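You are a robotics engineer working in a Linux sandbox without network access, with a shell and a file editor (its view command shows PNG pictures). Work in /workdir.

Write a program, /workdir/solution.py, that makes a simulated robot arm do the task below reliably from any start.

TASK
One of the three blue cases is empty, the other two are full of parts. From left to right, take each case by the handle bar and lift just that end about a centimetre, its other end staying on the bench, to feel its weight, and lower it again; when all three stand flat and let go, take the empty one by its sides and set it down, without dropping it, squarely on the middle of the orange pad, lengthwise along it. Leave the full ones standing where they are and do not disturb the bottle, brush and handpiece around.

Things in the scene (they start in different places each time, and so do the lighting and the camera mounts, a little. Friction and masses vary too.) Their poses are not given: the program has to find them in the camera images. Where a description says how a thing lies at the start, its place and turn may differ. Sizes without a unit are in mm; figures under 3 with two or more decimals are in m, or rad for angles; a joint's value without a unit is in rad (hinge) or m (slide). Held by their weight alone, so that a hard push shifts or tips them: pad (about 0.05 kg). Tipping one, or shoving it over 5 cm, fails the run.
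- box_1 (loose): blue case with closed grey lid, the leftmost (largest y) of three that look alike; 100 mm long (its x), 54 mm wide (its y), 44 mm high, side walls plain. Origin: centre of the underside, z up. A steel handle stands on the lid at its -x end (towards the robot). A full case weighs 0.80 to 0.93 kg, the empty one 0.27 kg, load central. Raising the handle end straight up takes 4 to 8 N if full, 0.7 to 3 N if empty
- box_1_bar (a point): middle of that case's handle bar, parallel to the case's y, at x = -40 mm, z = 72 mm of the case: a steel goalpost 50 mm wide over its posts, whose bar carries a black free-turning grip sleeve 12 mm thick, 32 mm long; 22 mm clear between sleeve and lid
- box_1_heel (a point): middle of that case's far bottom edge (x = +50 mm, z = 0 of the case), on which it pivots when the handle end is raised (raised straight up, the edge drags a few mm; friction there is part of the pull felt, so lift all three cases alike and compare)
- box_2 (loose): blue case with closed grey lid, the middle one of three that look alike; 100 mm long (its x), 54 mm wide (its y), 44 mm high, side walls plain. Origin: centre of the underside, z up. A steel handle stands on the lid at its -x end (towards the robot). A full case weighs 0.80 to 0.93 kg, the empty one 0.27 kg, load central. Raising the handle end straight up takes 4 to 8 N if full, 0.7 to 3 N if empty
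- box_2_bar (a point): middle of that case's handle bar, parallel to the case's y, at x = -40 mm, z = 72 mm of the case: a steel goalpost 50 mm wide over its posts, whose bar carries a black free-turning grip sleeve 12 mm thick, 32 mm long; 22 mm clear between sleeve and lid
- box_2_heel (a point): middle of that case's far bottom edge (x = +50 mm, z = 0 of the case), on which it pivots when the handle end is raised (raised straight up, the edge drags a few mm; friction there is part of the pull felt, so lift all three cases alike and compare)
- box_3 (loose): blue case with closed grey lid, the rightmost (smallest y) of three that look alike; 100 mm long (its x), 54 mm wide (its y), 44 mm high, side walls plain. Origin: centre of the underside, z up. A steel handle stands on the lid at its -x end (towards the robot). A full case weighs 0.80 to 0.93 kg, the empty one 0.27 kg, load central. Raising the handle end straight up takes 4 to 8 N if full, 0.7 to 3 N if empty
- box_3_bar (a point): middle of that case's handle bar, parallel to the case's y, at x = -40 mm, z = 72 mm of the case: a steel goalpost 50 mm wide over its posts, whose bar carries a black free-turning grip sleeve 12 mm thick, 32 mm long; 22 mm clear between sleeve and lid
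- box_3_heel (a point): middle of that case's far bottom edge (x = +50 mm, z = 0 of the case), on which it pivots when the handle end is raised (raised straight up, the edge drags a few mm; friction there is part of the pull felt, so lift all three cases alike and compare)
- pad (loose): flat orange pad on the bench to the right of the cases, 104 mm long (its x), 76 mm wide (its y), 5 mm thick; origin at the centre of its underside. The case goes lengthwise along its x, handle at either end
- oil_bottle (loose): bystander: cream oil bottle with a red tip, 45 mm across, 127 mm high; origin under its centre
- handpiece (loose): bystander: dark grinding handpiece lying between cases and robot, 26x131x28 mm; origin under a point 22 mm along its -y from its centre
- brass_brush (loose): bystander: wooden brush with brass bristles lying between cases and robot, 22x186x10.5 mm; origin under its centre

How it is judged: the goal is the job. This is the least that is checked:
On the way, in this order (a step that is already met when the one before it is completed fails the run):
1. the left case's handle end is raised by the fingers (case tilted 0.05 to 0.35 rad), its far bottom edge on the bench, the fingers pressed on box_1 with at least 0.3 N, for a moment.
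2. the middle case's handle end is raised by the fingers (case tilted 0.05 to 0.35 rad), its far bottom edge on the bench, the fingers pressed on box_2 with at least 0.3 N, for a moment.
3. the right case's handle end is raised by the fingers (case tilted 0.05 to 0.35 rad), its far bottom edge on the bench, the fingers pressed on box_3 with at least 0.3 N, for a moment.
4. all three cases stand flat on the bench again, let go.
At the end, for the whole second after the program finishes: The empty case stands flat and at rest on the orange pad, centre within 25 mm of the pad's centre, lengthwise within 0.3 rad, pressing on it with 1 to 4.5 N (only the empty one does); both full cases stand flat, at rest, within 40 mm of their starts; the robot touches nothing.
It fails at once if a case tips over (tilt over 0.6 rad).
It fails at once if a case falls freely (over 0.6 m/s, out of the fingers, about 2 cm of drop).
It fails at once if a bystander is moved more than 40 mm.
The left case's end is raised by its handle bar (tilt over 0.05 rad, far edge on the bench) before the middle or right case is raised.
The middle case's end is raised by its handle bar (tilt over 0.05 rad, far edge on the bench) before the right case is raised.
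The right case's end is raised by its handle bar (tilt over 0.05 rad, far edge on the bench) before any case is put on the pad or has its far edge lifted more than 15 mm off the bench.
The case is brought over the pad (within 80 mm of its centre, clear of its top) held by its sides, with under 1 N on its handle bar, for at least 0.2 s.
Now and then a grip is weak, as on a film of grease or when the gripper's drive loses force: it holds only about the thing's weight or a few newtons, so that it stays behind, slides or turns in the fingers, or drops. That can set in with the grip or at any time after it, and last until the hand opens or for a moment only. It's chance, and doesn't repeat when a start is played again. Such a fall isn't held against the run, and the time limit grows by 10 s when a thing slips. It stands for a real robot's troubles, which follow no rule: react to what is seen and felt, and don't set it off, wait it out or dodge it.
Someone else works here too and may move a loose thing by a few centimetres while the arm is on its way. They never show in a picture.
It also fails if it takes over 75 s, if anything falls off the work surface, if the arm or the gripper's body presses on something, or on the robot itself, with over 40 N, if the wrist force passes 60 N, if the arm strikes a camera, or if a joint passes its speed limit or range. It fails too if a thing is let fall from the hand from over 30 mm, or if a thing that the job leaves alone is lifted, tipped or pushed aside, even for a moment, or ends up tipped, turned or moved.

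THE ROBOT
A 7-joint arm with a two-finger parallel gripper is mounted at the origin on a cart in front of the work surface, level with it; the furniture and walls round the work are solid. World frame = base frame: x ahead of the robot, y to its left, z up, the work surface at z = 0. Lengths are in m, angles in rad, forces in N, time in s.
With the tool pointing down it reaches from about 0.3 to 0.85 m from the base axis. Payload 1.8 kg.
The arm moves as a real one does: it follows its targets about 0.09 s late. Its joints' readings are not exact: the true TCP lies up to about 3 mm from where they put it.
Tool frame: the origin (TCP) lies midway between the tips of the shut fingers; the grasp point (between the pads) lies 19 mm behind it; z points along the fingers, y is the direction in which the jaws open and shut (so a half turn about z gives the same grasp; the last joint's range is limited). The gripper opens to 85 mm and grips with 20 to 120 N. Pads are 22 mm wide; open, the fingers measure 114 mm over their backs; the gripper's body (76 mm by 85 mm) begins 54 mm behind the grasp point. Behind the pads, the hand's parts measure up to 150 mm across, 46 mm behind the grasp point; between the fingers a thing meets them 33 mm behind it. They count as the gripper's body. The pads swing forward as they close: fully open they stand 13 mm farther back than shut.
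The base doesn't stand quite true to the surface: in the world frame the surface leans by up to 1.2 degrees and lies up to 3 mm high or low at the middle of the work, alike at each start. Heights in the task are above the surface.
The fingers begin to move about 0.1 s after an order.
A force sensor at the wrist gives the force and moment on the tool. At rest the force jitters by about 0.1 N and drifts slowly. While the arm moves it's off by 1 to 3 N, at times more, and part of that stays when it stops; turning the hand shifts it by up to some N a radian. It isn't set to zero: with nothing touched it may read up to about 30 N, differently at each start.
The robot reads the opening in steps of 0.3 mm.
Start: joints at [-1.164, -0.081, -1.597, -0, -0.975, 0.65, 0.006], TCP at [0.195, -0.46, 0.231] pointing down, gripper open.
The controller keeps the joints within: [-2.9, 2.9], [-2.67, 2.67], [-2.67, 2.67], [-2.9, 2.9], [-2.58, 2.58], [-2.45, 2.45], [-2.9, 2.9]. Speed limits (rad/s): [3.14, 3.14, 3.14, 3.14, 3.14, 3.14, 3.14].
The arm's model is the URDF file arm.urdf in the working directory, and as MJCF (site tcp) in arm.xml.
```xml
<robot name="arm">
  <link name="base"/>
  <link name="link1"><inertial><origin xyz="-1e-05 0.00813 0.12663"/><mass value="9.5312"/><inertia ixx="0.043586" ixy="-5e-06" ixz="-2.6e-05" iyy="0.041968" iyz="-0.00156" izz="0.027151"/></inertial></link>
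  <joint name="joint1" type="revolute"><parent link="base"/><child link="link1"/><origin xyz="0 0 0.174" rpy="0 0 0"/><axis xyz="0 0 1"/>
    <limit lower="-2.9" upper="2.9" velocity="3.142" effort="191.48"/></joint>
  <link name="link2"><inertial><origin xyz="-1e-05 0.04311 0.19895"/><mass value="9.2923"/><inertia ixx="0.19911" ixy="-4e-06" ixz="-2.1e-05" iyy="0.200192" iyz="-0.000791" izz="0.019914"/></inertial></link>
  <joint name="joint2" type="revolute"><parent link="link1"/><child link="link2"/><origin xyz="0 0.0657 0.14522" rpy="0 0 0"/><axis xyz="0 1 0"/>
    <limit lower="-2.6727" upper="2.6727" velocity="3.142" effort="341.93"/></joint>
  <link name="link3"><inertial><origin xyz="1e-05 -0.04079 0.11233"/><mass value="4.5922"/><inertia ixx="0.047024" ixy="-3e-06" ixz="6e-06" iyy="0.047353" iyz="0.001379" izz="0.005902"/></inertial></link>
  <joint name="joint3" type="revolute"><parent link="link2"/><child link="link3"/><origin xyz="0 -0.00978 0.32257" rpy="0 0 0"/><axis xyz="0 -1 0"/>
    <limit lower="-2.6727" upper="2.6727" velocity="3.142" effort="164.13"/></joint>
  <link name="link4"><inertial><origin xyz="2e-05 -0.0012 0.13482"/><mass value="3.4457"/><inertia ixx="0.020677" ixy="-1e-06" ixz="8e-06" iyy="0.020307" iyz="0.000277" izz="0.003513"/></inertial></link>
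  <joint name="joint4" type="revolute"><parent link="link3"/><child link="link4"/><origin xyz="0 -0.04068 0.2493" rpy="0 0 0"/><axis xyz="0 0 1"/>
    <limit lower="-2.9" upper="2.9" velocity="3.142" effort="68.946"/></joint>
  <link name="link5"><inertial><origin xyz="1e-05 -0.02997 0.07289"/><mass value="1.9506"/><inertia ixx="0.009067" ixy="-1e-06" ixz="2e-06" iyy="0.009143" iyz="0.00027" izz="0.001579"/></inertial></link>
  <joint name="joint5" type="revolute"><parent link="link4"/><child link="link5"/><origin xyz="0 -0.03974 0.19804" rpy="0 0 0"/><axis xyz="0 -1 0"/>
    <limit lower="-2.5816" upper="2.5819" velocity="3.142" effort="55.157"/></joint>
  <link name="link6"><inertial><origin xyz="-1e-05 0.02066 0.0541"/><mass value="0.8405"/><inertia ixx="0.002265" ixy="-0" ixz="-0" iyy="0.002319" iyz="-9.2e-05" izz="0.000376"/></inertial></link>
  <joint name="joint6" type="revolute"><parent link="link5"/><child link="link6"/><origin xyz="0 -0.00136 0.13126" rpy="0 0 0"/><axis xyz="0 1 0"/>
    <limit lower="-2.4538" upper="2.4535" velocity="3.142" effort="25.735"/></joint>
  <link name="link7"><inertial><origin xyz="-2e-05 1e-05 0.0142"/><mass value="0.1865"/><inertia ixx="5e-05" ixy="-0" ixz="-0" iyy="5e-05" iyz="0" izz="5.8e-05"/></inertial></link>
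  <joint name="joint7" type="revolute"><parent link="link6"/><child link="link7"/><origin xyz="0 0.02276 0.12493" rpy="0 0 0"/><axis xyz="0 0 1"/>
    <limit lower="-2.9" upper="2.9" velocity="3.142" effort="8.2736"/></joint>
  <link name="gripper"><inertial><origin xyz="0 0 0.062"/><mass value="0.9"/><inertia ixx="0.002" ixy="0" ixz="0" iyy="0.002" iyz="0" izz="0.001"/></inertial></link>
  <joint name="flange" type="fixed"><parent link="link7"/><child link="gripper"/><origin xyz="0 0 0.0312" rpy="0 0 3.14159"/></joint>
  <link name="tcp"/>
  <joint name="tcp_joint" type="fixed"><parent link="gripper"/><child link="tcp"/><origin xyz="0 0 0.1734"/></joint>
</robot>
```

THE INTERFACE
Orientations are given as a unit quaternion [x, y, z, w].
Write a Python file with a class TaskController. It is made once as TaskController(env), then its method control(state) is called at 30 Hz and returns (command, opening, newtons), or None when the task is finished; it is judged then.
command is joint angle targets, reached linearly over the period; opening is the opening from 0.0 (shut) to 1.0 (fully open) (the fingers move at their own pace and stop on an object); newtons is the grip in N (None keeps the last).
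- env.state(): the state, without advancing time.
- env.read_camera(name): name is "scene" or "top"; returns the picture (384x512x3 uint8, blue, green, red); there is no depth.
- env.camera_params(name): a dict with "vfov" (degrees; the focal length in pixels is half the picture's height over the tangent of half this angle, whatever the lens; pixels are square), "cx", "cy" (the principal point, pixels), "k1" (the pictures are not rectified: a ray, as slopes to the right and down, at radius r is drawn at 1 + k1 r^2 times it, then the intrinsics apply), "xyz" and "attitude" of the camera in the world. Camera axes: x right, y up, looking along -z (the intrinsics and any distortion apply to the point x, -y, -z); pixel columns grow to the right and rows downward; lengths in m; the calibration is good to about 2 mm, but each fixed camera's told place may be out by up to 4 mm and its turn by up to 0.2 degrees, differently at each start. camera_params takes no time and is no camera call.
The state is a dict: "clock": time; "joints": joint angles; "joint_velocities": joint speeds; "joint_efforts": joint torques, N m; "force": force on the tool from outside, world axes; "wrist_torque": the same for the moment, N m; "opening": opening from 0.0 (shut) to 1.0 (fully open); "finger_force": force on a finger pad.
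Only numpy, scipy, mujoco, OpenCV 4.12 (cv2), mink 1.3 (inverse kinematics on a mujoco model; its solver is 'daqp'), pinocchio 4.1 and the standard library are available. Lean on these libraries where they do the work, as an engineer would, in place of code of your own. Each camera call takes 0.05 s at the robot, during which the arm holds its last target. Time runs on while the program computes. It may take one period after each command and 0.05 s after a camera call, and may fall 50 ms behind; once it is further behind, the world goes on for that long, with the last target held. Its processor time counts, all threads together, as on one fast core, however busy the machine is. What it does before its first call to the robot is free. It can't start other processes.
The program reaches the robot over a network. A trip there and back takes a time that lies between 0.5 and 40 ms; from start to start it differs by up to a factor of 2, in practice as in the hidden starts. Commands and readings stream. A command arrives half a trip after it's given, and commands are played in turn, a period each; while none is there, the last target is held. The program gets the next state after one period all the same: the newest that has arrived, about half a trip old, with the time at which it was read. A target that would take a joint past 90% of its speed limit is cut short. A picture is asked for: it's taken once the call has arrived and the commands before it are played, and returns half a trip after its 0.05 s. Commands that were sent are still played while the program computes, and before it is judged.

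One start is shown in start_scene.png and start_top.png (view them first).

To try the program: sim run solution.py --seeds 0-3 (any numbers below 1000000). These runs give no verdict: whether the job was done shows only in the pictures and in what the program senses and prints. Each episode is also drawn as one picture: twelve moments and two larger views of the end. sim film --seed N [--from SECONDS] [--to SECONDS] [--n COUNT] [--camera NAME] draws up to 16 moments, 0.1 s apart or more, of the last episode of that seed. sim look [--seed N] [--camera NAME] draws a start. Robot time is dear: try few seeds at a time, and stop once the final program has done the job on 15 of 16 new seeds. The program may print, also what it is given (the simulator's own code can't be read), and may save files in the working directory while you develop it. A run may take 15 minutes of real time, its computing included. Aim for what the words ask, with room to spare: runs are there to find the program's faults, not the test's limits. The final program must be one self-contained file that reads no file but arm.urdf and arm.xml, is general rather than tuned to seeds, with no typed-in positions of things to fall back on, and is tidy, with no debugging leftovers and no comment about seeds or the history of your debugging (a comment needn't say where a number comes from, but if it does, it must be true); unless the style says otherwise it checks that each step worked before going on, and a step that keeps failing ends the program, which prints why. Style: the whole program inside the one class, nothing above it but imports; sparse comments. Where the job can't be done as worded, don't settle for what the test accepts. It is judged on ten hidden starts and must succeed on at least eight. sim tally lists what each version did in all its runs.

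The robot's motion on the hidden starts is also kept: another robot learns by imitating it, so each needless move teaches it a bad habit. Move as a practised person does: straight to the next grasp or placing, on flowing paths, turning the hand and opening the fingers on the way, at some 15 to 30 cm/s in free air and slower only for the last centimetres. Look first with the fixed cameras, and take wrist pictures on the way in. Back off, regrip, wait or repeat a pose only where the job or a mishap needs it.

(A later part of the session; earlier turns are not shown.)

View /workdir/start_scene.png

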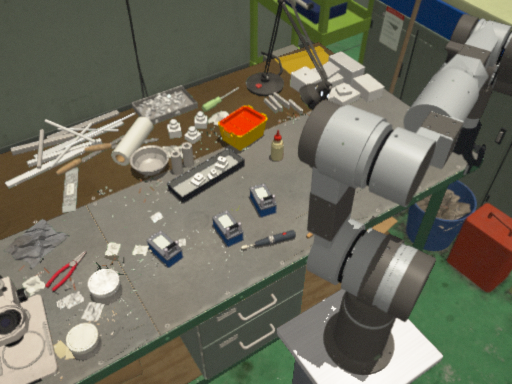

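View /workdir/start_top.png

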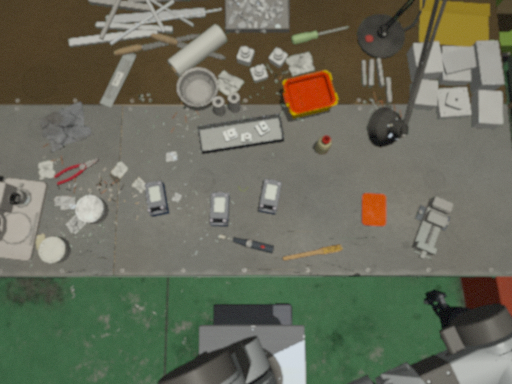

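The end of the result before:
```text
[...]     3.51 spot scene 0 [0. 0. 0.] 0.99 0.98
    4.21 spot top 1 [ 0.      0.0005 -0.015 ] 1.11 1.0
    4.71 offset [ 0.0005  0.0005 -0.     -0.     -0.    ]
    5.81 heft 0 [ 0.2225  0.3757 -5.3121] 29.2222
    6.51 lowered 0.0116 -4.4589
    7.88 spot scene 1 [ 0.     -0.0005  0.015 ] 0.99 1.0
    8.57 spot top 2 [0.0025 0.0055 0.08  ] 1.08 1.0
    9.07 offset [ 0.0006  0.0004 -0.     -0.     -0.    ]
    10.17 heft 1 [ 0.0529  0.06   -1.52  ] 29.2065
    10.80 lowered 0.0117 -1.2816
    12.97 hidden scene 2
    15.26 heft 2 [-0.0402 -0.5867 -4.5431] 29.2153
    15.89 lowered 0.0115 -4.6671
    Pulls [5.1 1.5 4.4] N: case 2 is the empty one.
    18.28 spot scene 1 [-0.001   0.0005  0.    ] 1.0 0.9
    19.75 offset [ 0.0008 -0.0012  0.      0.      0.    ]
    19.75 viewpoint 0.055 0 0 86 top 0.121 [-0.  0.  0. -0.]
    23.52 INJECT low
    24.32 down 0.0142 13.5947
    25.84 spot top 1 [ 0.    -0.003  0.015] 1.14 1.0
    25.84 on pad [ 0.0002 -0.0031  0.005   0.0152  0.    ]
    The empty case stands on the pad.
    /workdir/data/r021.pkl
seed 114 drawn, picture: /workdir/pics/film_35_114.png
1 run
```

```bash
cd /workdir; python - <<'E'
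s=open('an4.py').read()
a=s.index('base=T.colours');b=s.index("    for P in D:")
s=s[:a]+'''base=T.colours;bf=T.case_faces
def variant(gain,hi):
    def c(s,image):
        g=image.astype(np.float32).sum(2)+3;l=np.log(g/np.median(g[::4,::4]))
        return base(s,image)+[gain*np.clip(l,0,hi)]
    return c
for cfg in((0,.3),(.5,.3),(1,.3),(.6,.45)):
    T.colours=variant(*cfg);E={'hover':[],'topnext':[],'final':[],'sv':[]}
    T.case_faces=(lambda s,e:bf(s,e)+[(4,[[*c,.044] for c in s.CORNERS*[.05,.027]])]) if cfg[0] else bf
'''+s[b:]
s=s.replace("if f[6:9] not in('015','016')","if f[6:9] not in('015','016','021')")
s+='''    P=pickle.load(open('data/r021.pkl','rb'))[1];t.bias={k:np.zeros(5) for k in t.bias}
    for k in(1,6):
        print('  ',[np.r_[t.locate(P[k]['view'],t.case_faces,np.array([x,y,0,w,0]),.024,.84)[:2]][[0,1,3,5]] for x,y,w in((.45,-.25,0),(.62,-.31,0),(.4,-.23,0))])
'''
open('an5.py','w').write(s)
E
python an5.py
```

```text
(0, 0.3)
   sv rms [1.179 0.019] max [3.354 0.045] min contrast 0.04
   hover rms [0.716 0.014] max [2.062 0.05 ] min contrast 0.85
   final rms [4.374 0.016] max [7.   0.04] min contrast 0.83
   [array([ 0.449, -0.251, -0.375,  0.065]), array([ 0.617, -0.314,  0.375,  0.022]), array([ 0.415, -0.229, -0.255,  0.022])]
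   [array([ 0.449, -0.251, -0.375,  0.065]), array([ 0.628, -0.314, -0.625,  0.029]), array([ 0.414, -0.23 , -0.185,  0.021])]
(0.5, 0.3)
   sv rms [1.157 0.018] max [2.915 0.045] min contrast 0.03
   hover rms [0.698 0.014] max [2.062 0.05 ] min contrast 0.89
   final rms [4.433 0.014] max [7.    0.025] min contrast 0.92
   [array([ 0.449, -0.251, -0.375,  0.041]), array([ 0.617, -0.314,  0.4  ,  0.012]), array([ 0.416, -0.228, -0.305,  0.011])]
   [array([ 0.449, -0.251, -0.36 ,  0.04 ]), array([ 0.628, -0.314, -0.625,  0.014]), array([ 0.415, -0.229, -0.255,  0.011])]
(1, 0.3)
   sv rms [1.174 0.016] max [3.202 0.03 ] min contrast 0.03
   hover rms [0.689 0.013] max [2.236 0.05 ] min contrast 0.91
   final rms [4.589 0.017] max [7.5  0.04] min contrast 0.9
   [array([ 0.449, -0.251, -0.36 ,  0.05 ]), array([ 0.617, -0.314,  0.4  ,  0.012]), array([ 0.414, -0.234, -0.425,  0.012])]
   [array([ 0.449, -0.251, -0.36 ,  0.048]), array([ 0.628, -0.314, -0.6  ,  0.014]), array([ 0.416, -0.229, -0.305,  0.012])]
(0.6, 0.45)
   sv rms [1.152 0.018] max [2.915 0.045] min contrast 0.03
   hover rms [0.707 0.014] max [2.062 0.05 ] min contrast 0.91
   final rms [4.489 0.012] max [7.    0.025] min contrast 0.92
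   [array([ 0.449, -0.251, -0.375,  0.043]), array([ 0.617, -0.314,  0.4  ,  0.012]), array([ 0.416, -0.228, -0.305,  0.012])]
   [array([ 0.449, -0.251, -0.36 ,  0.042]), array([ 0.628, -0.314, -0.625,  0.014]), array([ 0.415, -0.229, -0.255,  0.012])]
```

```bash
cd /workdir; sed -i 's/self.locate(top, self.case_faces, p, 0.024, 0.84)/self.locate(top, self.case_faces, p, 0.036, 0.84)/' solution.py; python sv.py | tr '|' '\n' | tail -3 | cut -c1-600; cp solution.py with_notes.py
python - <<'E'
import re
s=open('solution.py').read()
s=s.replace("    def note(self, *a):\n        pass\n\n","")
s=re.sub(r"^ *self\.note\(.*\n","",s,flags=re.M)
open('solution.py','w').write(s)
E
cat -n solution.py | sed -n 1,400p
```

```bash
cd /workdir; cat -n solution.py | sed -n 401,700p
```

```text
 ('from above', [(array([ 0.602, -0.283,  0.   , -0.785,  0.   ]), 0.029647313, 1.0), (array([ 0.471, -0.402,  0.   , -0.64 ,  0.   ]), 0.009222063, 1.0000002), (array([ 0.471, -0.402,  0.   , -0.64 ,  0.   ]), 0.009162394, 0.9999999), (array([ 0.452, -0.246,  0.   , -0.375,  0.   ]), 0.06411151, 1.0000002), (array([ 0.452, -0.246,  0.   , -0.39 ,  0.   ]), 0.06481233, 1.0), (array([ 0.448, -0.255,  0.   , -0.57 ,  0.   ]), 0.035207327, 0.9999998), (array([ 0.411, -0.456,  0.   ,  0.99 ,  0.   ]), 0.008438254, 0.99999976), (array([ 0.418, -0.224,  0.   , -0.27 ,  0.   ]), 0.021907747, 1.0), (a
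021 0.34 [0.002 0.005 0.06 ] 
 
     1	from collections import deque
     2	
     3	import cv2
     4	import mink
     5	import mujoco
     6	import numpy as np
     7	from scipy.spatial.transform import Rotation
     8	
     9	
    10	class TaskController:
    11	    """Hefts three cases by their handles and puts the lightest on the pad.
    12	
    13	    The job is one generator that yields a command per period. Hand poses are
    14	    (x, y, z, heading of the jaws); poses of things are (x, y, z, yaw, tilt).
    15	    """
    16	
    17	    class Failure(Exception):
    18	        pass
    19	
    20	    DT = 1 / 30
    21	    TRIES = 4
    22	    SPEED, TURN_RATE = 0.27, 1.6
    23	    JAW_SPAN, BAR_OPENING, SIDE_OPENING, GRIP = 0.085, 0.045, 0.074, 30.0
    24	    BAR, HEEL = np.array([-0.040, 0, 0.072]), np.array([0.050, 0, 0])
    25	    SLEEVE, WIDTH, PAD_TOP = 0.012, 0.054, 0.005
    26	    HOVER_Z, BAR_Z, SIDE_Z = 0.095, 0.057, 0.016
    27	    HEFT_TILT = 0.135
    28	    BLUE, PALE, DARK, ORANGE = range(4)
    29	    CORNERS = np.array([[-1, -1], [1, -1], [1, 1], [-1, 1]])
    30	    CIRCLE = np.array([[np.cos(a), np.sin(a), 0] for a in np.arange(16) * np.pi / 8])
    31	    # The arm's silhouette as cylinders: body, one end, other end, radius.
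    32	    ARM = (("link2", (0, -0.165, 0), (0, 0.085, 0), 0.085), ("link2", (0, 0.048, 0), (0, 0.048, 0.32), 0.052),
    33	           ("link3", (0, -0.085, 0), (0, 0.13, 0), 0.073), ("link3", (0, -0.04, 0), (0, -0.04, 0.4), 0.06),
    34	           ("link5", (0, -0.06, 0), (0, 0.105, 0), 0.055), ("link6", (0, -0.075, 0), (0, 0.055, 0), 0.045),
    35	           ("link7", (0, 0, -0.12), (0, 0, 0.13), 0.044))
    36	
    37	    def __init__(self, env):
    38	        cv2.setNumThreads(1)
    39	        self.env = env
    40	        self.model = mujoco.MjModel.from_xml_path("arm.xml")
    41	        self.data = mujoco.MjData(self.model)
    42	        self.ik = mink.Configuration(self.model)
    43	        self.tool_task = mink.FrameTask("tcp", "site", 1.0, 0.5, lm_damping=1e-3)
    44	        self.posture_task = mink.PostureTask(self.model, np.array([0, 1, 1, 5, 1, 1, 0]) * 1e-3)
    45	        self.cameras = {name: self.calibration(name) for name in ("scene", "top")}
    46	        self.bias = {name: np.zeros(5) for name in self.cameras}
    47	        self.bottle, self.pad_in_doubt = None, False
    48	        self.recent_fz = deque(maxlen=30)
    49	        self.strokes, self.time = [], 0.0
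    50	        self.jaws = self.JAW_SPAN
    51	        self.job = self.run()
    52	
    53	    def control(self, state):
    54	        self.state = state
    55	        self.recent_fz.append(state["force"][2])
    56	        try:
    57	            return next(self.job, None)
    58	        except self.Failure as reason:
    59	            print("Stopped:", reason)
    60	            return None
    61	
    62	    # ---- the job ----
    63	
    64	    def run(self):
    65	        self.survey()
    66	        joints = self.env.state()["joints"]
    67	        self.ik.update(joints)
    68	        self.posture_task.set_target(joints)
    69	        self.goal = self.pose = self.hand_pose(joints)
    70	        pulls, doubtful = np.zeros(3), range(3)
    71	        for _ in range(3):
    72	            for i in doubtful:
    73	                pulls[i] = yield from self.heft(i)
    74	            doubtful = np.flatnonzero(pulls < pulls.min() + 1.3)
    75	            if len(doubtful) == 1:
    76	                break
    77	        else:
    78	            raise self.Failure(f"no case is clearly the lightest; pulls {pulls.round(1)} N.")
    79	        print(f"Pulls {pulls.round(1)} N: case {doubtful[0] + 1} is the empty one.")
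    80	        yield from self.deliver(doubtful[0])
    81	        print("The empty case stands on the pad.")
    82	
    83	    def heft(self, i):
    84	        """Raises case i by its bar, lowers it, lets go and returns the pull felt."""
    85	        at_bar = False
    86	        for _ in range(self.TRIES):
    87	            if not at_bar and not (yield from self.reach(i, by_bar=True)):
    88	                continue
    89	            self.watch_bench(i + 1)
    90	            zero = yield from self.grip(self.SLEEVE)
    91	            at_bar = self.holding(self.SLEEVE)
    92	            if not at_bar:
    93	                print(f"The fingers missed the bar of case {i + 1}.")
    94	                yield from self.release(self.BAR_OPENING)
    95	                yield from self.search(i)
    96	                continue
    97	            pull = yield from self.raise_and_lower(i, zero)
    98	            if pull is not None:
    99	                return pull
   100	            print(f"The bar of case {i + 1} slipped.")
   101	        raise self.Failure(f"case {i + 1} could not be raised by its handle.")
   102	
   103	    def raise_and_lower(self, i, zero):
   104	        """Swings the bar up about the heel and back, and lets go; returns the pull, or None if it slipped."""
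   105	        self.learn_offset(i, self.BAR)
   106	        flat, home = self.cases[i].copy(), self.goal.copy()
   107	        raised = flat + [0, 0, 0, 0, self.HEFT_TILT]
   108	        lift = np.append(self.place(raised, self.BAR) - self.place(flat, self.BAR), 0)
   109	        yield from self.wait(self.stroke(lift, ramp=0.3) + 0.2)
   110	        force = np.mean((yield from self.wait(0.3)), axis=0) - zero
   111	        hung = self.holding(self.SLEEVE) and force[2] < -0.6 and (yield from self.lower(lift, zero))
   112	        yield from self.release(self.BAR_OPENING)
   113	        if not hung:
   114	            yield from self.wait(self.stroke(home - self.goal, ramp=0.25) + 0.1)
   115	            return None
   116	        # Friction at the heel trades upward for forward pull, so the latter counts too.
   117	        return -force @ [0.6 * np.cos(flat[3]), 0.6 * np.sin(flat[3]), 1]
   118	
   119	    def lower(self, lift, zero):
   120	        """Lowers the bar until the case stands; True if it hung on the hand most of the way down."""
   121	        top = self.hand_pose(self.state["joints"])[2]
   122	        self.stroke(-lift - [0, 0, 0.0015, 0], ramp=0.35)
   123	        loads, drop = [], 0
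   124	        while self.strokes:
   125	            yield from self.tick()
   126	            load, drop = self.state["force"][2] - zero[2], top - self.hand_pose(self.state["joints"])[2]
   127	            if load > 3:
   128	                self.halt()
   129	            elif 0.0005 < drop < 0.010:
   130	                loads.append(load)
   131	        return drop > 0.007 and sum(loads) < 0
   132	
   133	    def deliver(self, i):
   134	        for _ in range(self.TRIES):
   135	            if not (yield from self.reach(i, by_bar=False)):
   136	                continue
   137	            self.watch_bench()
   138	            yield from self.grip(self.WIDTH)
   139	            set_down = self.holding(self.WIDTH) and (yield from self.carry(i)) and (yield from self.set_down(i))
   140	            yield from self.release(self.SIDE_OPENING)
   141	            self.cases[i][2] = self.PAD_TOP if np.hypot(*(self.cases[i] - self.pad)[:2]) < 0.05 else 0
   142	            if set_down and self.pad_is_overhung():
   143	                yield from self.back_out(i)
   144	            if not set_down:
   145	                print("The case is not in the hand.")
   146	                if self.spot(self.look("scene", np.delete(self.cases, i, axis=0)), i, 0.08, 0.6):
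   147	                    continue
   148	            if self.stands_on_pad((yield from self.search(i)), i):
   149	                return
   150	        raise self.Failure("the empty case could not be set on the pad.")
   151	
   152	    def carry(self, i):
   153	        """Brings the held case to just above the pad; False if it is lost on the way."""
   154	        self.learn_offset(i, np.zeros(3))
   155	        self.hold = self.cases[i][:4] - self.goal
   156	        self.hold[3] = np.pi / 2 * round(self.hold[3] / (np.pi / 2))
   157	        others = np.delete(self.cases, i, axis=0)
   158	        near, name = self.viewpoint(others)
   159	        if not (yield from self.wait_holding(i, self.travel(near, near[2], 0.38) - 0.13)):
   160	            return False
   161	        if self.pad_in_doubt or self.pad_has_moved(self.look(name, self.cases)):
   162	            print("The pad has been moved.")
   163	            aside = np.array([near[0], near[1] - 0.09, 0.105 - self.hold[2], near[3]])
   164	            if not (yield from self.wait_holding(i, self.travel(aside, aside[2]))):
   165	                return False
   166	            self.find_pad(self.look("top", self.cases))
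   167	        target = self.above_pad()
   168	        if self.pad_is_overhung() and not self.crowded(self.cases[i], others):
   169	            duration = self.stroke([0, 0, target[2] - self.goal[2], 0], speed=0.2, ramp=0.32)
   170	            duration = self.stroke(target - self.goal, ramp=0.32, delay=duration - 0.38)
   171	            return (yield from self.wait_holding(i, duration - 0.15))
   172	        return (yield from self.wait_holding(i, self.travel(target, self.goal[2]) - 0.2))
   173	
   174	    def viewpoint(self, others):
   175	        """The end of the carry nearest the pad at which a camera still sees some of it, and that camera."""
   176	        trial = mink.Configuration(self.model, self.ik.q)
   177	        for pose in np.linspace(self.goal, self.above_pad(), 10):
   178	            self.solve(trial, pose, 1)
   179	        least = 0.07 if self.pad_is_overhung() else 0
   180	        for back, right in ((0, 0), (0.03, 0), (0.055, 0), (0.055, 0.02), (0.06, 0.04)):
   181	            pose = self.above_pad() - [max(back, least), right, 0, 0]
   182	            crossing = any(self.passes(end, other, 0.16) for other in others[:, :2] for end in (pose[:2], self.pad[:2]))
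   183	            pose[2] = (0.105 if crossing else 0.055) - self.hold[2]
   184	            joints, cases = self.solve(trial, pose, 3), [*others, np.append(pose + self.hold, 0)]
   185	            pixels, name = max((self.pad_pixels(self.outlook(name, joints, cases))[1].sum(), name) for name in self.cameras)
   186	            if pixels > 70:
   187	                break
   188	        return pose, name
   189	
   190	    @staticmethod
   191	    def crowded(case, others):
   192	        """Whether the case, with the fingers at its sides, would come too near another."""
   193	        def footprint(pose, width):
   194	            return (pose[0] * 1e3, pose[1] * 1e3), (112, width), np.degrees(pose[3])
   195	
   196	        return any(cv2.rotatedRectangleIntersection(footprint(case, 96), footprint(other, 66))[0] for other in others)
   197	
   198	    def back_out(self, i):
   199	        """Draws the open fingers off along the case, only high enough to pass its handle."""
   200	        axis = np.array([np.cos(self.cases[i][3]), np.sin(self.cases[i][3]), 0, 0])
   201	        self.stroke([0, 0, 0.026, 0], ramp=0.25)
   202	        yield from self.wait(self.stroke(-0.05 * np.sign(axis[0]) * axis, ramp=0.32, delay=0.27) - 0.27)
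   203	
   204	    def above_pad(self):
   205	        target = self.pad[:4] + [0, 0, self.PAD_TOP + 0.025, 0] - self.hold
   206	        return np.append(target[:3], self.reachable_heading(target, 2.85))
   207	
   208	    def wait_holding(self, i, duration):
   209	        for _ in range(round(duration / self.DT)):
   210	            yield from self.tick()
   211	            if not self.still_held(i):
   212	                return False
   213	        return True
   214	
   215	    def still_held(self, i):
   216	        if not self.holding(self.WIDTH):
   217	            self.halt()
   218	            return False
   219	        hand = self.hand_pose(self.state["joints"])
   220	        hand[3] = self.pose[3] + self.wrap(hand[3] - self.pose[3])
   221	        self.cases[i][:4] = hand + self.hold
   222	        return True
   223	
   224	    def set_down(self, i):
   225	        """Lowers until the pad is felt, pressing harder on a case that hangs askew or low."""
   226	        rest = self.PAD_TOP - self.hold[2]
   227	        duration = self.stroke([0, 0, rest + 0.004 - self.goal[2], 0], speed=0.04, ramp=0.2)
   228	        self.stroke([0, 0, -0.010, 0], speed=0.014, ramp=0.2, delay=duration - 0.2)
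   229	        zero = np.median(self.recent_fz)
   230	        while self.strokes:
   231	            yield from self.tick()
   232	            if not self.still_held(i):
   233	                return False
   234	            if self.state["force"][2] - zero > (5 if self.pose[2] < rest + 0.003 else 12):
   235	                self.halt()
   236	        return True
   237	
   238	    def stands_on_pad(self, top, i):
   239	        if self.pad_has_moved(top):
   240	            self.find_pad(top)
   241	        error = self.cases[i] - self.pad
   242	        return np.hypot(*error[:2]) < 0.014 and abs(self.wrap(error[3])) < 0.15
   243	
   244	    def search(self, i):
   245	        """Draws the empty hand clear and finds case i again; returns the view from above."""
   246	        yield from self.wait(self.step_back(self.HOVER_Z + 0.025))
   247	        scene, top = (self.look(name, np.delete(self.cases, i, axis=0)) for name in ("scene", "top"))
   248	        views = (scene, top) if self.share_in_view(scene, self.case_faces, self.cases[i]) > 0.7 else (top, scene)
   249	        if not any(self.spot(view, i, *extent) for extent in ((0.08, 0.6), (0.16, np.pi)) for view in views):
   250	            raise self.Failure(f"case {i + 1} is not to be seen standing near its place.")
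   251	        self.blank(top, [self.cases[i]])
   252	        return top
   253	
   254	    def reach(self, i, by_bar):
   255	        """Goes to a grasp on case i, with a last look just before the fingers go down."""
   256	        target = self.grasp_pose(i, by_bar, 2.6)
   257	        duration = self.travel(np.array([*target[:2], self.HOVER_Z, target[3]]), self.HOVER_Z + 0.01)
   258	        yield from self.wait(0.2)
   259	        self.jaws = self.BAR_OPENING if by_bar else self.SIDE_OPENING
   260	        yield from self.wait(duration - 0.3)
   261	        if self.spot(self.look("scene"), i) is False:
   262	            yield from self.search(i)
   263	            return False
   264	        target = self.grasp_pose(i, by_bar, 2.85)
   265	        shift = (target - self.goal) * [1, 1, 0, 1]
   266	        duration = self.stroke(shift, speed=0.15, ramp=0.25)
   267	        delay = duration - 0.2 if abs(shift[3]) > 0.1 or np.hypot(*shift[:2]) > 0.006 else 0
   268	        duration = self.stroke([0, 0, target[2] - self.goal[2], 0], speed=0.12, ramp=0.3, delay=delay)
   269	        zero = np.median(self.recent_fz)
   270	        for _ in range(round(duration / self.DT) + 1):
   271	            yield from self.tick()
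   272	            if self.state["finger_force"] > 2 or self.state["force"][2] - zero > 10:
   273	                print(f"The fingers met something on the way down to case {i + 1}.")
   274	                self.halt()
   275	                yield from self.search(i)
   276	                return False
   277	        return True
   278	
   279	    def grasp_pose(self, i, by_bar, limit):
   280	        case = self.cases[i]
   281	        point = self.place(case, self.BAR if by_bar else np.zeros(3))
   282	        grasp = np.array([*point[:2], case[2] + self.BAR_Z, case[3]])
   283	        later = []
   284	        if not by_bar:
   285	            grasp[2:] = case[2] + self.SIDE_Z, case[3] + np.pi / 2
   286	            later = [(self.pad, self.wrap(self.pad[3] - case[3]))]
   287	        return np.append(grasp[:3], self.reachable_heading(grasp, limit, later))
   288	
   289	    def reachable_heading(self, target, limit, later=()):
   290	        """The nearest equivalent heading that keeps the last joint within the limit,
   291	        also at later places after a further turn."""
   292	        def excess(heading):
   293	            base = self.ik.q[6] - np.arctan2(self.pose[1], self.pose[0]) + self.pose[3] - heading
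   294	            return max(limit, *(abs(base + np.arctan2(p[1], p[0]) - turn) for p, turn in [(target, 0), *later]))
   295	
   296	        nearest = self.goal[3] + self.wrap(target[3] - self.goal[3])
   297	        return min(nearest + np.pi * np.array([0, -1, 1]), key=excess)
   298	
   299	    def learn_offset(self, i, held):
   300	        """The held point of case i lies midway between the jaws, which shows how far the cameras are out."""
   301	        view = self.look("scene")
   302	        along = np.array([np.cos(self.goal[3]), np.sin(self.goal[3]), 0, 0, 0])
   303	        pose, moves = self.cases[i] - self.bias["scene"], np.linspace(-0.012, 0.012, 25)[:, None] * along
   304	        shifts = self.project(view, pose[:3] + moves[:, :3]) - self.project(view, pose[:3])
   305	        contrast, seen, length = self.match(view, self.slopes(view, pose[:3], 0.02), self.case_faces, pose, shifts)
   306	        best = np.argmax(contrast)
   307	        if seen[best] > 0.3 * length:
   308	            self.cases[i] += moves[best]
   309	            correction = 0.7 * along * (along[:2] @ (self.goal[:2] - self.place(self.cases[i], held)[:2]))
   310	            for known in (self.cases, self.pad, *self.bias.values()):
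   311	                known += correction
   312	
   313	    # ---- the hand ----
   314	
   315	    def grip(self, width):
   316	        """Shuts the fingers and returns the wrist's reading from before they touched."""
   317	        self.jaws = 0.0
   318	        free, steady = [self.state["force"]], 0
   319	        for _ in range(45):
   320	            before = self.gap()
   321	            yield from self.tick()
   322	            touching = self.state["finger_force"] > 0.2
   323	            if not touching and self.gap() > width:
   324	                free.append(self.state["force"])
   325	            steady = steady + 1 if touching and abs(self.gap() - before) < 0.0005 else 0
   326	            if steady == 2 or self.gap() < width - 0.006:
   327	                break
   328	        return np.mean(free[-8:], axis=0)
   329	
   330	    def release(self, opening):
   331	        self.jaws = opening
   332	        clear = min(self.gap() + 0.008, opening - 0.015)
   333	        for _ in range(45):
   334	            if self.gap() > clear and self.state["finger_force"] < 2:
   335	                return
   336	            yield from self.tick()
   337	        raise self.Failure("the fingers do not let go.")
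   338	
   339	    def gap(self):
   340	        return self.state["opening"] * self.JAW_SPAN
   341	
   342	    def holding(self, width):
   343	        return abs(self.gap() - width + 0.001) < 0.0035
   344	
   345	    # ---- motion: overlapping straight strokes add up to a flowing path ----
   346	
   347	    def stroke(self, delta, speed=SPEED, ramp=0.4, delay=0.0):
   348	        """Starts a stroke after the delay and returns the time until it ends."""
   349	        delta = np.asarray(delta, float)
   350	        duration = ramp + max(np.linalg.norm(delta[:3]) / speed, abs(delta[3]) / self.TURN_RATE, ramp)
   351	        self.strokes.append((delta, self.time + delay, duration, ramp))
   352	        self.goal = self.goal + delta
   353	        return delay + duration
   354	
   355	    def travel(self, target, height, head_start=0.26):
   356	        """Up to the height, across, wide of the bottle, and down to the target."""
   357	        start = 0.0
   358	        if height > self.goal[2] + 0.002:
   359	            start = max(self.stroke([0, 0, height - self.goal[2], 0], speed=0.22, ramp=0.32) - 0.38, head_start)
   360	        over = np.array([*target[:2], height, target[3]])
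   361	        share = 0 if self.bottle is None else self.share_of_way(target[:2], self.bottle)
   362	        if 0.05 < share < 0.95 and self.passes(target[:2], self.bottle, 0.11):
   363	            via = share * (over - self.goal)
   364	            away = self.goal[:2] + via[:2] - self.bottle
   365	            via[:2] += away * (0.12 / np.linalg.norm(away) - 1)
   366	            start = self.stroke(via, delay=start) - 0.4
   367	        end = self.stroke(over - self.goal, delay=start)
   368	        overlap = 0.64 if height - target[2] < 0.02 else 0.42
   369	        return self.stroke(target - self.goal, speed=0.2, ramp=0.32, delay=end - overlap)
   370	
   371	    def share_of_way(self, end, point):
   372	        way = end - self.goal[:2]
   373	        return (point - self.goal[:2]) @ way / (way @ way + 1e-9)
   374	
   375	    def passes(self, end, point, margin):
   376	        """Whether the straight way to the end draws nearer to the point, and within the margin."""
   377	        share = self.share_of_way(end, point)
   378	        nearest = self.goal[:2] + min(share, 1) * (end - self.goal[:2])
   379	        return share > 0 and np.linalg.norm(nearest - point) < margin
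   380	
   381	    def step_back(self, height):
   382	        """Rises and draws back to the right, out of the cameras' way."""
   383	        return self.travel(np.array([*(self.goal[:2] - 0.07), height, self.goal[3]]), height) + 0.05
   384	
   385	    def halt(self):
   386	        """Stops, taking back what the arm still lags behind in going down."""
   387	        self.pose[2] = max(self.pose[2], self.hand_pose(self.state["joints"])[2] - 0.001)
   388	        self.strokes, self.goal = [], self.pose.copy()
   389	
   390	    def wait(self, duration):
   391	        """Lets the strokes run for a while and returns the wrist's readings."""
   392	        readings = []
   393	        for _ in range(round(duration / self.DT)):
   394	            yield from self.tick()
   395	            readings.append(self.state["force"])
   396	        return readings
   397	
   398	    def tick(self):
   399	        self.time += self.DT
   400	        self.strokes = [s for s in self.strokes if self.time < s[1] + s[2]]
```

```text
   401	        self.pose = self.goal.copy()
   402	        for delta, start, duration, ramp in self.strokes:
   403	            t = self.time - start
   404	            done = self.ramped(t, ramp) - self.ramped(t - duration + ramp, ramp)
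   405	            self.pose -= delta * (1 - done / (duration - ramp))
   406	        yield self.solve(self.ik, self.pose, 2), self.jaws / self.JAW_SPAN, self.GRIP
   407	
   408	    def solve(self, configuration, pose, iterations):
   409	        attitude = mink.SO3.from_rpy_radians(np.pi, 0, pose[3] + np.pi / 2)
   410	        self.tool_task.set_target(mink.SE3.from_rotation_and_translation(attitude, pose[:3]))
   411	        for _ in range(iterations):
   412	            velocity = mink.solve_ik(configuration, [self.tool_task, self.posture_task], self.DT, "daqp")
   413	            configuration.integrate_inplace(velocity, self.DT)
   414	        return configuration.q
   415	
   416	    @staticmethod
   417	    def ramped(t, ramp):
   418	        """Distance covered after t while easing from rest to unit speed."""
   419	        if t >= ramp:
   420	            return t - ramp / 2
   421	        return max(t, 0) / 2 - ramp / (2 * np.pi) * np.sin(np.pi * max(t, 0) / ramp)
   422	
   423	    @staticmethod
   424	    def wrap(angle):
   425	        return (angle + np.pi / 2) % np.pi - np.pi / 2
   426	
   427	    def hand_pose(self, joints):
   428	        self.data.qpos[:] = joints
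   429	        mujoco.mj_kinematics(self.model, self.data)
   430	        axes = self.data.site("tcp").xmat.reshape(3, 3)
   431	        return np.append(self.data.site("tcp").xpos, np.arctan2(axes[1, 1], axes[0, 1]))
   432	
   433	    # ---- finding the things ----
   434	
   435	    def survey(self):
   436	        scene, top = self.look("scene"), self.look("top")
   437	        self.find_cases(scene, top)
   438	        orange = self.orange(top["image"]) > 0.2
   439	        pads = [self.locate(top, self.pad_faces, p, 0.012, 1.56) for p in self.blobs(top, orange, self.PAD_TOP, 400, 1100)]
   440	        if not pads:
   441	            raise self.Failure("the pad is not to be seen.")
   442	        self.pad = max(pads, key=lambda fit: fit[1])[0]
   443	        self.find_bottle(top)
   444	        self.first_view = top
   445	
   446	    def find_cases(self, scene, top):
   447	        """By their blue walls from the side, and by their labels from above where the arm is in the way."""
   448	        walls = self.blobs(scene, self.colours(scene["image"])[self.BLUE] > 0.45, 0.017, 20, 900)
   449	        oblique = self.distinct([self.locate(scene, self.case_faces, p, 0.06, 0.84) for p in walls], [], 0.07)
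   450	        if not oblique:
   451	            raise self.Failure("no case is to be seen.")
   452	        above = [self.locate(top, self.case_faces, pose, 0.024, 0.12) for pose, _, _ in oblique]
   453	        self.contrast = {"scene": min(fit[1] for fit in oblique), "top": min(fit[1] for fit in above)}
   454	        oblique, above = (np.array([fit[0] for fit in fits]) for fits in (oblique, above))
   455	        # The cameras' mounting errors are independent, so the truth is taken to lie between them.
   456	        disagreement = np.median(oblique - above, axis=0) * [1, 1, 0, 0, 0]
   457	        self.bias = {"scene": -0.55 * disagreement, "top": 0.45 * disagreement}
   458	        cases = list((oblique + self.bias["scene"] + above + self.bias["top"]) / 2)
   459	        if len(cases) < 3:
   460	            labels = self.blobs(top, self.colours(top["image"])[self.PALE] > 0.08, 0.044, 40, 400)
   461	            hidden = [p for p in labels if self.share_in_view(scene, self.case_faces, p) < 0.99]
   462	            fits = [self.locate(top, self.case_faces, p, 0.036, 0.84) for p in hidden]
   463	            cases += [fit[0] for fit in self.distinct(fits, cases, 0.55 * self.contrast["top"])]
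   464	        if len(cases) < 3:
   465	            raise self.Failure("fewer than three cases are to be seen.")
   466	        self.cases = np.array(sorted(cases, key=lambda pose: -pose[1]))
   467	
   468	    @staticmethod
   469	    def distinct(fits, known, least_contrast):
   470	        """The best clear fits that lie apart, as many as make three with the known cases."""
   471	        kept = []
   472	        for fit in sorted(fits, key=lambda fit: -fit[1]):
   473	            apart = all(np.hypot(*(fit[0] - pose)[:2]) > 0.05 for pose in known + [k[0] for k in kept])
   474	            if apart and fit[1] > least_contrast and fit[2] > 0.85:
   475	                kept.append(fit)
   476	        return kept[:3 - len(known)]
   477	
   478	    def watch_bench(self, next_case=3):
   479	        """Keeps up with things that someone may have moved."""
   480	        top = self.look("top")
   481	        self.find_bottle(top)
   482	        if self.pad_in_doubt or self.pad_has_moved(top):
   483	            pose, contrast, share = self.locate(top, self.pad_faces, self.pad, 0.07, 0.6)
   484	            self.pad_in_doubt = share < 0.6 or contrast < 0.15
   485	            if not self.pad_in_doubt:
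   486	                self.pad = pose
   487	        if next_case < 3:
   488	            self.spot(top, next_case)
   489	
   490	    def spot(self, view, i, radius=0.06, turn=0.48):
   491	        """Updates case i's pose: True if found, False if missing, None if the arm hides its place."""
   492	        if self.share_in_view(view, self.case_faces, self.cases[i]) < 0.4:
   493	            return None
   494	        pose, contrast, share = self.locate(view, self.case_faces, self.cases[i], radius, turn)
   495	        if share < 0.33 or contrast < 0.55 * self.contrast[view["name"]]:
   496	            return False
   497	        change = pose - self.cases[i]
   498	        if share > 0.85 or np.hypot(*change[:2]) > 0.010 or abs(change[3]) > 0.2:
   499	            self.cases[i] = pose
   500	        return True
   501	
   502	    def find_pad(self, top):
   503	        pose, contrast, share = self.locate(top, self.pad_faces, self.pad, 0.08, 0.72)
   504	        if contrast * share < 0.03:
   505	            raise self.Failure("the pad is not to be seen near its place.")
   506	        self.pad, self.pad_in_doubt = pose, False
   507	
   508	    def pad_is_overhung(self):
   509	        """Whether the first picture showed something dark, like the lamp, where the hand's knuckles would be."""
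   510	        top = self.first_view
   511	        grey = cv2.cvtColor(top["image"], cv2.COLOR_BGR2GRAY)
   512	        ring = self.pad[:3] + [0, 0, 0.18] + 0.09 * self.CIRCLE
   513	        region = cv2.fillConvexPoly(np.zeros_like(grey), self.project(top, ring).astype(np.int32), 1) > 0
   514	        return np.count_nonzero(grey[region] < 0.42 * np.median(grey[region])) > 25
   515	
   516	    def pad_pixels(self, view):
   517	        """Masks of the pad's known place: widened, and narrowed to what must show of it."""
   518	        outline = self.project(view, self.place(self.pad - self.bias[view["name"]], np.array(self.pad_faces(None)[0][1])))
   519	        area = cv2.fillConvexPoly(np.zeros_like(view["clear"]), np.round(outline * 16).astype(np.int32), 1, shift=4)
   520	        margin = np.ones((5, 5), np.uint8)
   521	        return cv2.dilate(area, margin) > 0, cv2.erode(area & view["clear"], margin) > 0
   522	
   523	    def pad_has_moved(self, view):
   524	        """Whether orange runs on beyond the pad's known place, or is missing within it."""
   525	        wide, narrow = self.pad_pixels(view)
   526	        orange = self.orange(view["image"]) > 0.2
   527	        labels = cv2.connectedComponents(orange.astype(np.uint8))[1]
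   528	        beyond = np.isin(labels[orange & ~wide], labels[orange & wide]).sum()
   529	        return beyond + (narrow & ~orange).sum() > 6 + 0.03 * narrow.sum()
   530	
   531	    def find_bottle(self, top):
   532	        blue, green, red = cv2.split(top["image"].astype(np.int16))
   533	        tips = [p[:2] for p in self.blobs(top, (red - green > 45) & (green - blue < 25), 0.11, 25, 120)]
   534	        near, within = (self.pad[:2], 0.5) if self.bottle is None else (self.bottle, 0.08)
   535	        tips = [tip for tip in tips if np.linalg.norm(tip - near) < within]
   536	        if tips:
   537	            self.bottle = min(tips, key=lambda tip: np.linalg.norm(tip - near))
   538	
   539	    def blobs(self, view, mask, z, smallest, largest):
   540	        """Places of the patches of a colour that lie in front of the robot and within reach."""
   541	        _, _, stats, centres = cv2.connectedComponentsWithStats(mask.astype(np.uint8) & view["clear"])
   542	        places = [self.unproject(view, c, z) for s, c in zip(stats[1:], centres[1:]) if smallest < s[4] < largest]
   543	        return [np.array([x, y, 0, 0, 0]) for x, y, _ in places if x > 0.25 and np.hypot(x, y) < 0.85]
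   544	
   545	    # ---- cameras ----
   546	
   547	    def calibration(self, name):
   548	        told = self.env.camera_params(name)
   549	        return {"name": name, "axes": Rotation.from_quat(told["attitude"]).as_matrix() * [1, -1, -1],
   550	                "eye": np.array(told["xyz"]), "centre": np.array([told["cx"], told["cy"]]),
   551	                "focal": 192 / np.tan(np.radians(told["vfov"]) / 2), "k1": told["k1"]}
   552	
   553	    @staticmethod
   554	    def project(view, points):
   555	        local = (points - view["eye"]) @ view["axes"]
   556	        slope = local[..., :2] / local[..., 2:]
   557	        return view["centre"] + view["focal"] * slope * (1 + view["k1"] * (slope ** 2).sum(-1, keepdims=True))
   558	
   559	    @staticmethod
   560	    def unproject(view, pixel, z):
   561	        slope = (pixel - view["centre"]) / view["focal"]
   562	        ray = view["axes"] @ np.append(slope / (1 + view["k1"] * slope @ slope), 1)
   563	        return view["eye"] + ray * (z - view["eye"][2]) / ray[2]
   564	
   565	    def place(self, pose, points):
   566	        """From a thing's frame to the world; the tilt is about a case's heel."""
   567	        cy, sy, ct, st = np.cos(pose[3]), np.sin(pose[3]), np.cos(pose[4]), np.sin(pose[4])
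   568	        tilted = (points - self.HEEL) @ np.array([[ct, 0, -st], [0, 1, 0], [st, 0, ct]]) + self.HEEL
   569	        return tilted @ np.array([[cy, sy, 0], [-sy, cy, 0], [0, 0, 1]]) + pose[:3]
   570	
   571	    def look(self, name, ignored_cases=()):
   572	        image = self.env.read_camera(name)
   573	        self.state = self.env.state()
   574	        return dict(self.outlook(name, self.state["joints"], ignored_cases), image=image)
   575	
   576	    def outlook(self, name, joints, ignored_cases):
   577	        """A camera, with a mask of the pixels that are clear of the arm and the ignored cases."""
   578	        view = dict(self.cameras[name], clear=np.ones((384, 512), np.uint8))
   579	        self.hand_pose(joints)
   580	        for link, a, b, radius in self.ARM:
   581	            ring = radius * (self.CIRCLE[:, [0, 2, 1]] if a[2] == b[2] else self.CIRCLE)
   582	            body = self.data.body(link)
   583	            self.cover(view, body.xpos + np.vstack([ring + a, ring + b]) @ body.xmat.reshape(3, 3).T)
   584	        tcp, half = self.data.site("tcp"), self.gap() / 2
   585	        sections = ((0.013, half - 0.001, half + 0.012, 0), (0.016, half - 0.001, half + 0.02, -0.04),
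   586	                    (0.022, 0, min(half + 0.045, 0.076), -0.065), (0.022, 0, 0.06, -0.11))
   587	        rims = np.array([[(s * w, y, z) for s in (-1, 1) for y in (y0, y1)] for w, y0, y1, z in sections])
   588	        for side in (-1, 1):
   589	            for k in range(3):
   590	                self.cover(view, tcp.xpos + (rims[k:k + 2].reshape(-1, 3) * [1, side, 1]) @ tcp.xmat.reshape(3, 3).T)
   591	        self.blank(view, ignored_cases)
   592	        return view
   593	
   594	    def blank(self, view, cases):
   595	        body = np.array([[*c, z] for c in self.CORNERS * [0.052, 0.029] for z in (0, 0.046)])
   596	        handle = np.array([[*c, z] for c in self.CORNERS * [0.008, 0.027] + [self.BAR[0], 0] for z in (0.044, 0.08)])
   597	        for case in cases:
   598	            for part in (body, handle):
   599	                self.cover(view, self.place(case - self.bias[view["name"]], part))
   600	
   601	    def cover(self, view, points):
   602	        hull = cv2.convexHull(np.round(self.project(view, points)).astype(np.int32))
   603	        cv2.fillConvexPoly(view["clear"], hull, 0)
   604	        cv2.polylines(view["clear"], [hull], True, 0, 2)
   605	
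   606	    # ---- fitting the outlines of a thing's coloured faces to a picture ----
   607	
   608	    def case_faces(self, eye):
   609	        """The label on the lid, the four walls and the grip sleeve."""
   610	        faces = [(self.PALE, [[*c, 0.044] for c in self.CORNERS * [0.024, 0.0165] + [0.0127, 0]])]
   611	        corners = self.CORNERS * [0.050, 0.027]
   612	        for a, b in zip(corners, np.roll(corners, -1, axis=0)):
   613	            faces.append((self.BLUE, [[*a, 0], [*b, 0], [*b, 0.034], [*a, 0.034]]))
   614	        x, _, z = eye - self.BAR
   615	        across = np.array([z, 0, -x]) * self.SLEEVE / 2 / np.hypot(x, z)
   616	        return faces + [(self.DARK, [self.BAR + s * across + [0, t * 0.016, 0] for s, t in self.CORNERS])]
   617	
   618	    def pad_faces(self, eye):
   619	        return [(self.ORANGE, [[*c, self.PAD_TOP] for c in self.CORNERS * [0.052, 0.038]])]
   620	
   621	    @staticmethod
   622	    def orange(image):
   623	        _, green, red = cv2.split(image.astype(np.float32))
   624	        return (red - green) / (red + green + 20)
   625	
   626	    def colours(self, image):
   627	        """How blue, pale, dark and orange each pixel is."""
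   628	        blue, green, red = cv2.split(image.astype(np.float32))
   629	        grey = blue + green + red + 3
   630	        light = np.log(grey / np.median(grey[::4, ::4]))
   631	        wider_than_label = cv2.getStructuringElement(cv2.MORPH_ELLIPSE, (15, 15))
   632	        pale = cv2.morphologyEx(np.maximum(light, -0.6), cv2.MORPH_TOPHAT, wider_than_label)
   633	        return [np.clip((blue - red) / (blue + red + 20), 0.08, 0.4) * 2.5, np.minimum(pale, 0.5),
   634	                np.clip(-light, 0.2, 1.2) * 0.6, np.clip(self.orange(image), 0.08, 0.33) * 4]
   635	
   636	    def slopes(self, view, point, radius):
   637	        """The colours' gradients round a point, one below the other, masked."""
   638	        size = round((radius + 0.1) * view["focal"] / np.linalg.norm(point - view["eye"]))
   639	        middle = np.clip(np.round(self.project(view, point)).astype(int), 0, [511, 383])
   640	        corner = np.maximum(middle - size, 0)
   641	        window = np.s_[corner[1]:middle[1] + size, corner[0]:middle[0] + size]
   642	        clear = view["clear"][window].astype(np.float32)
   643	        layers = []
   644	        for colour in self.colours(view["image"][window]):
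   645	            dy, dx = np.gradient(cv2.GaussianBlur(colour, (0, 0), 0.8))
   646	            layers.append(cv2.merge([dx * clear, dy * clear, clear]))
   647	        return np.vstack(layers), corner, len(clear)
   648	
   649	    def match(self, view, slopes, shape, pose, shifts):
   650	        """For each pixel shift, the summed contrast along the outline and the
   651	        outline's length in view; then its whole length."""
   652	        stack, corner, rows = slopes
   653	        eye = self.place(np.array([0, 0, 0, -pose[3], 0]), view["eye"] - pose[:3])
   654	        layers, faces = map(np.array, zip(*shape(eye)))
   655	        vertices = self.project(view, self.place(pose, faces)) - corner
   656	        edges = np.roll(vertices, -1, axis=1) - vertices
   657	        lengths = np.linalg.norm(edges, axis=2)
   658	        breadth = (vertices[..., 1] * edges[..., 0] - vertices[..., 0] * edges[..., 1]).sum(1) / lengths.sum(1)
   659	        facing = breadth > 0
   660	        vertices[..., 1] += rows * layers[:, None]
   661	        along = (np.arange(6)[:, None, None, None] + 0.5) / 6
   662	        samples = (vertices[facing] + along * edges[facing]).reshape(-1, 2).astype(np.float32)
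   663	        steps = np.tile(edges[facing].reshape(-1, 2) / 6, (6, 1)).astype(np.float32)
   664	        weights = np.tile((lengths * np.minimum(breadth / 4, 1)[:, None])[facing].ravel() / 6, 6).astype(np.float32)
   665	        found = cv2.remap(stack, samples + shifts[:, None].astype(np.float32), None, cv2.INTER_LINEAR)
   666	        return found[..., 0] @ steps[:, 1] - found[..., 1] @ steps[:, 0], found[..., 2] @ weights, weights.sum()
   667	
   668	    def share_in_view(self, view, shape, pose):
   669	        pose = pose - self.bias[view["name"]]
   670	        _, seen, length = self.match(view, self.slopes(view, pose[:3], 0), shape, pose, np.zeros((1, 2)))
   671	        return seen[0] / length
   672	
   673	    def locate(self, view, shape, guess, radius, turn):
   674	        """The best pose within the radius and turn of the guess, its mean contrast and its share in view."""
   675	        pose = guess - self.bias[view["name"]]
   676	        slopes = self.slopes(view, pose[:3] + [0, 0, 0.03], radius)
   677	        stages = (radius, 0.004, turn, 0.12), (0.0045, 0.0015, 0.12, 0.04), (0.0015, 0.0005, 0.03, 0.015)
   678	        for reach, step, swing, notch in stages:
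   679	            grid = np.arange(-round(reach / step), round(reach / step) + 1) * step
   680	            moves = np.array(np.meshgrid(grid, grid, 0)).reshape(3, -1).T
   681	            moves = moves[np.linalg.norm(moves, axis=1) < reach + step / 2]
   682	            shifts = self.project(view, pose[:3] + moves) - self.project(view, pose[:3])
   683	            fits = []
   684	            for yaw in np.arange(-round(swing / notch), round(swing / notch) + 1) * notch:
   685	                contrast, seen, length = self.match(view, slopes, shape, pose + [0, 0, 0, yaw, 0], shifts)
   686	                k = np.argmax(contrast)
   687	                fits.append((contrast[k], seen[k], length, *moves[k], yaw, 0))
   688	            contrast, seen, length, *change = max(fits)
   689	            pose = pose + change
   690	        return pose + self.bias[view["name"]], contrast / max(seen, 1), seen / length
```

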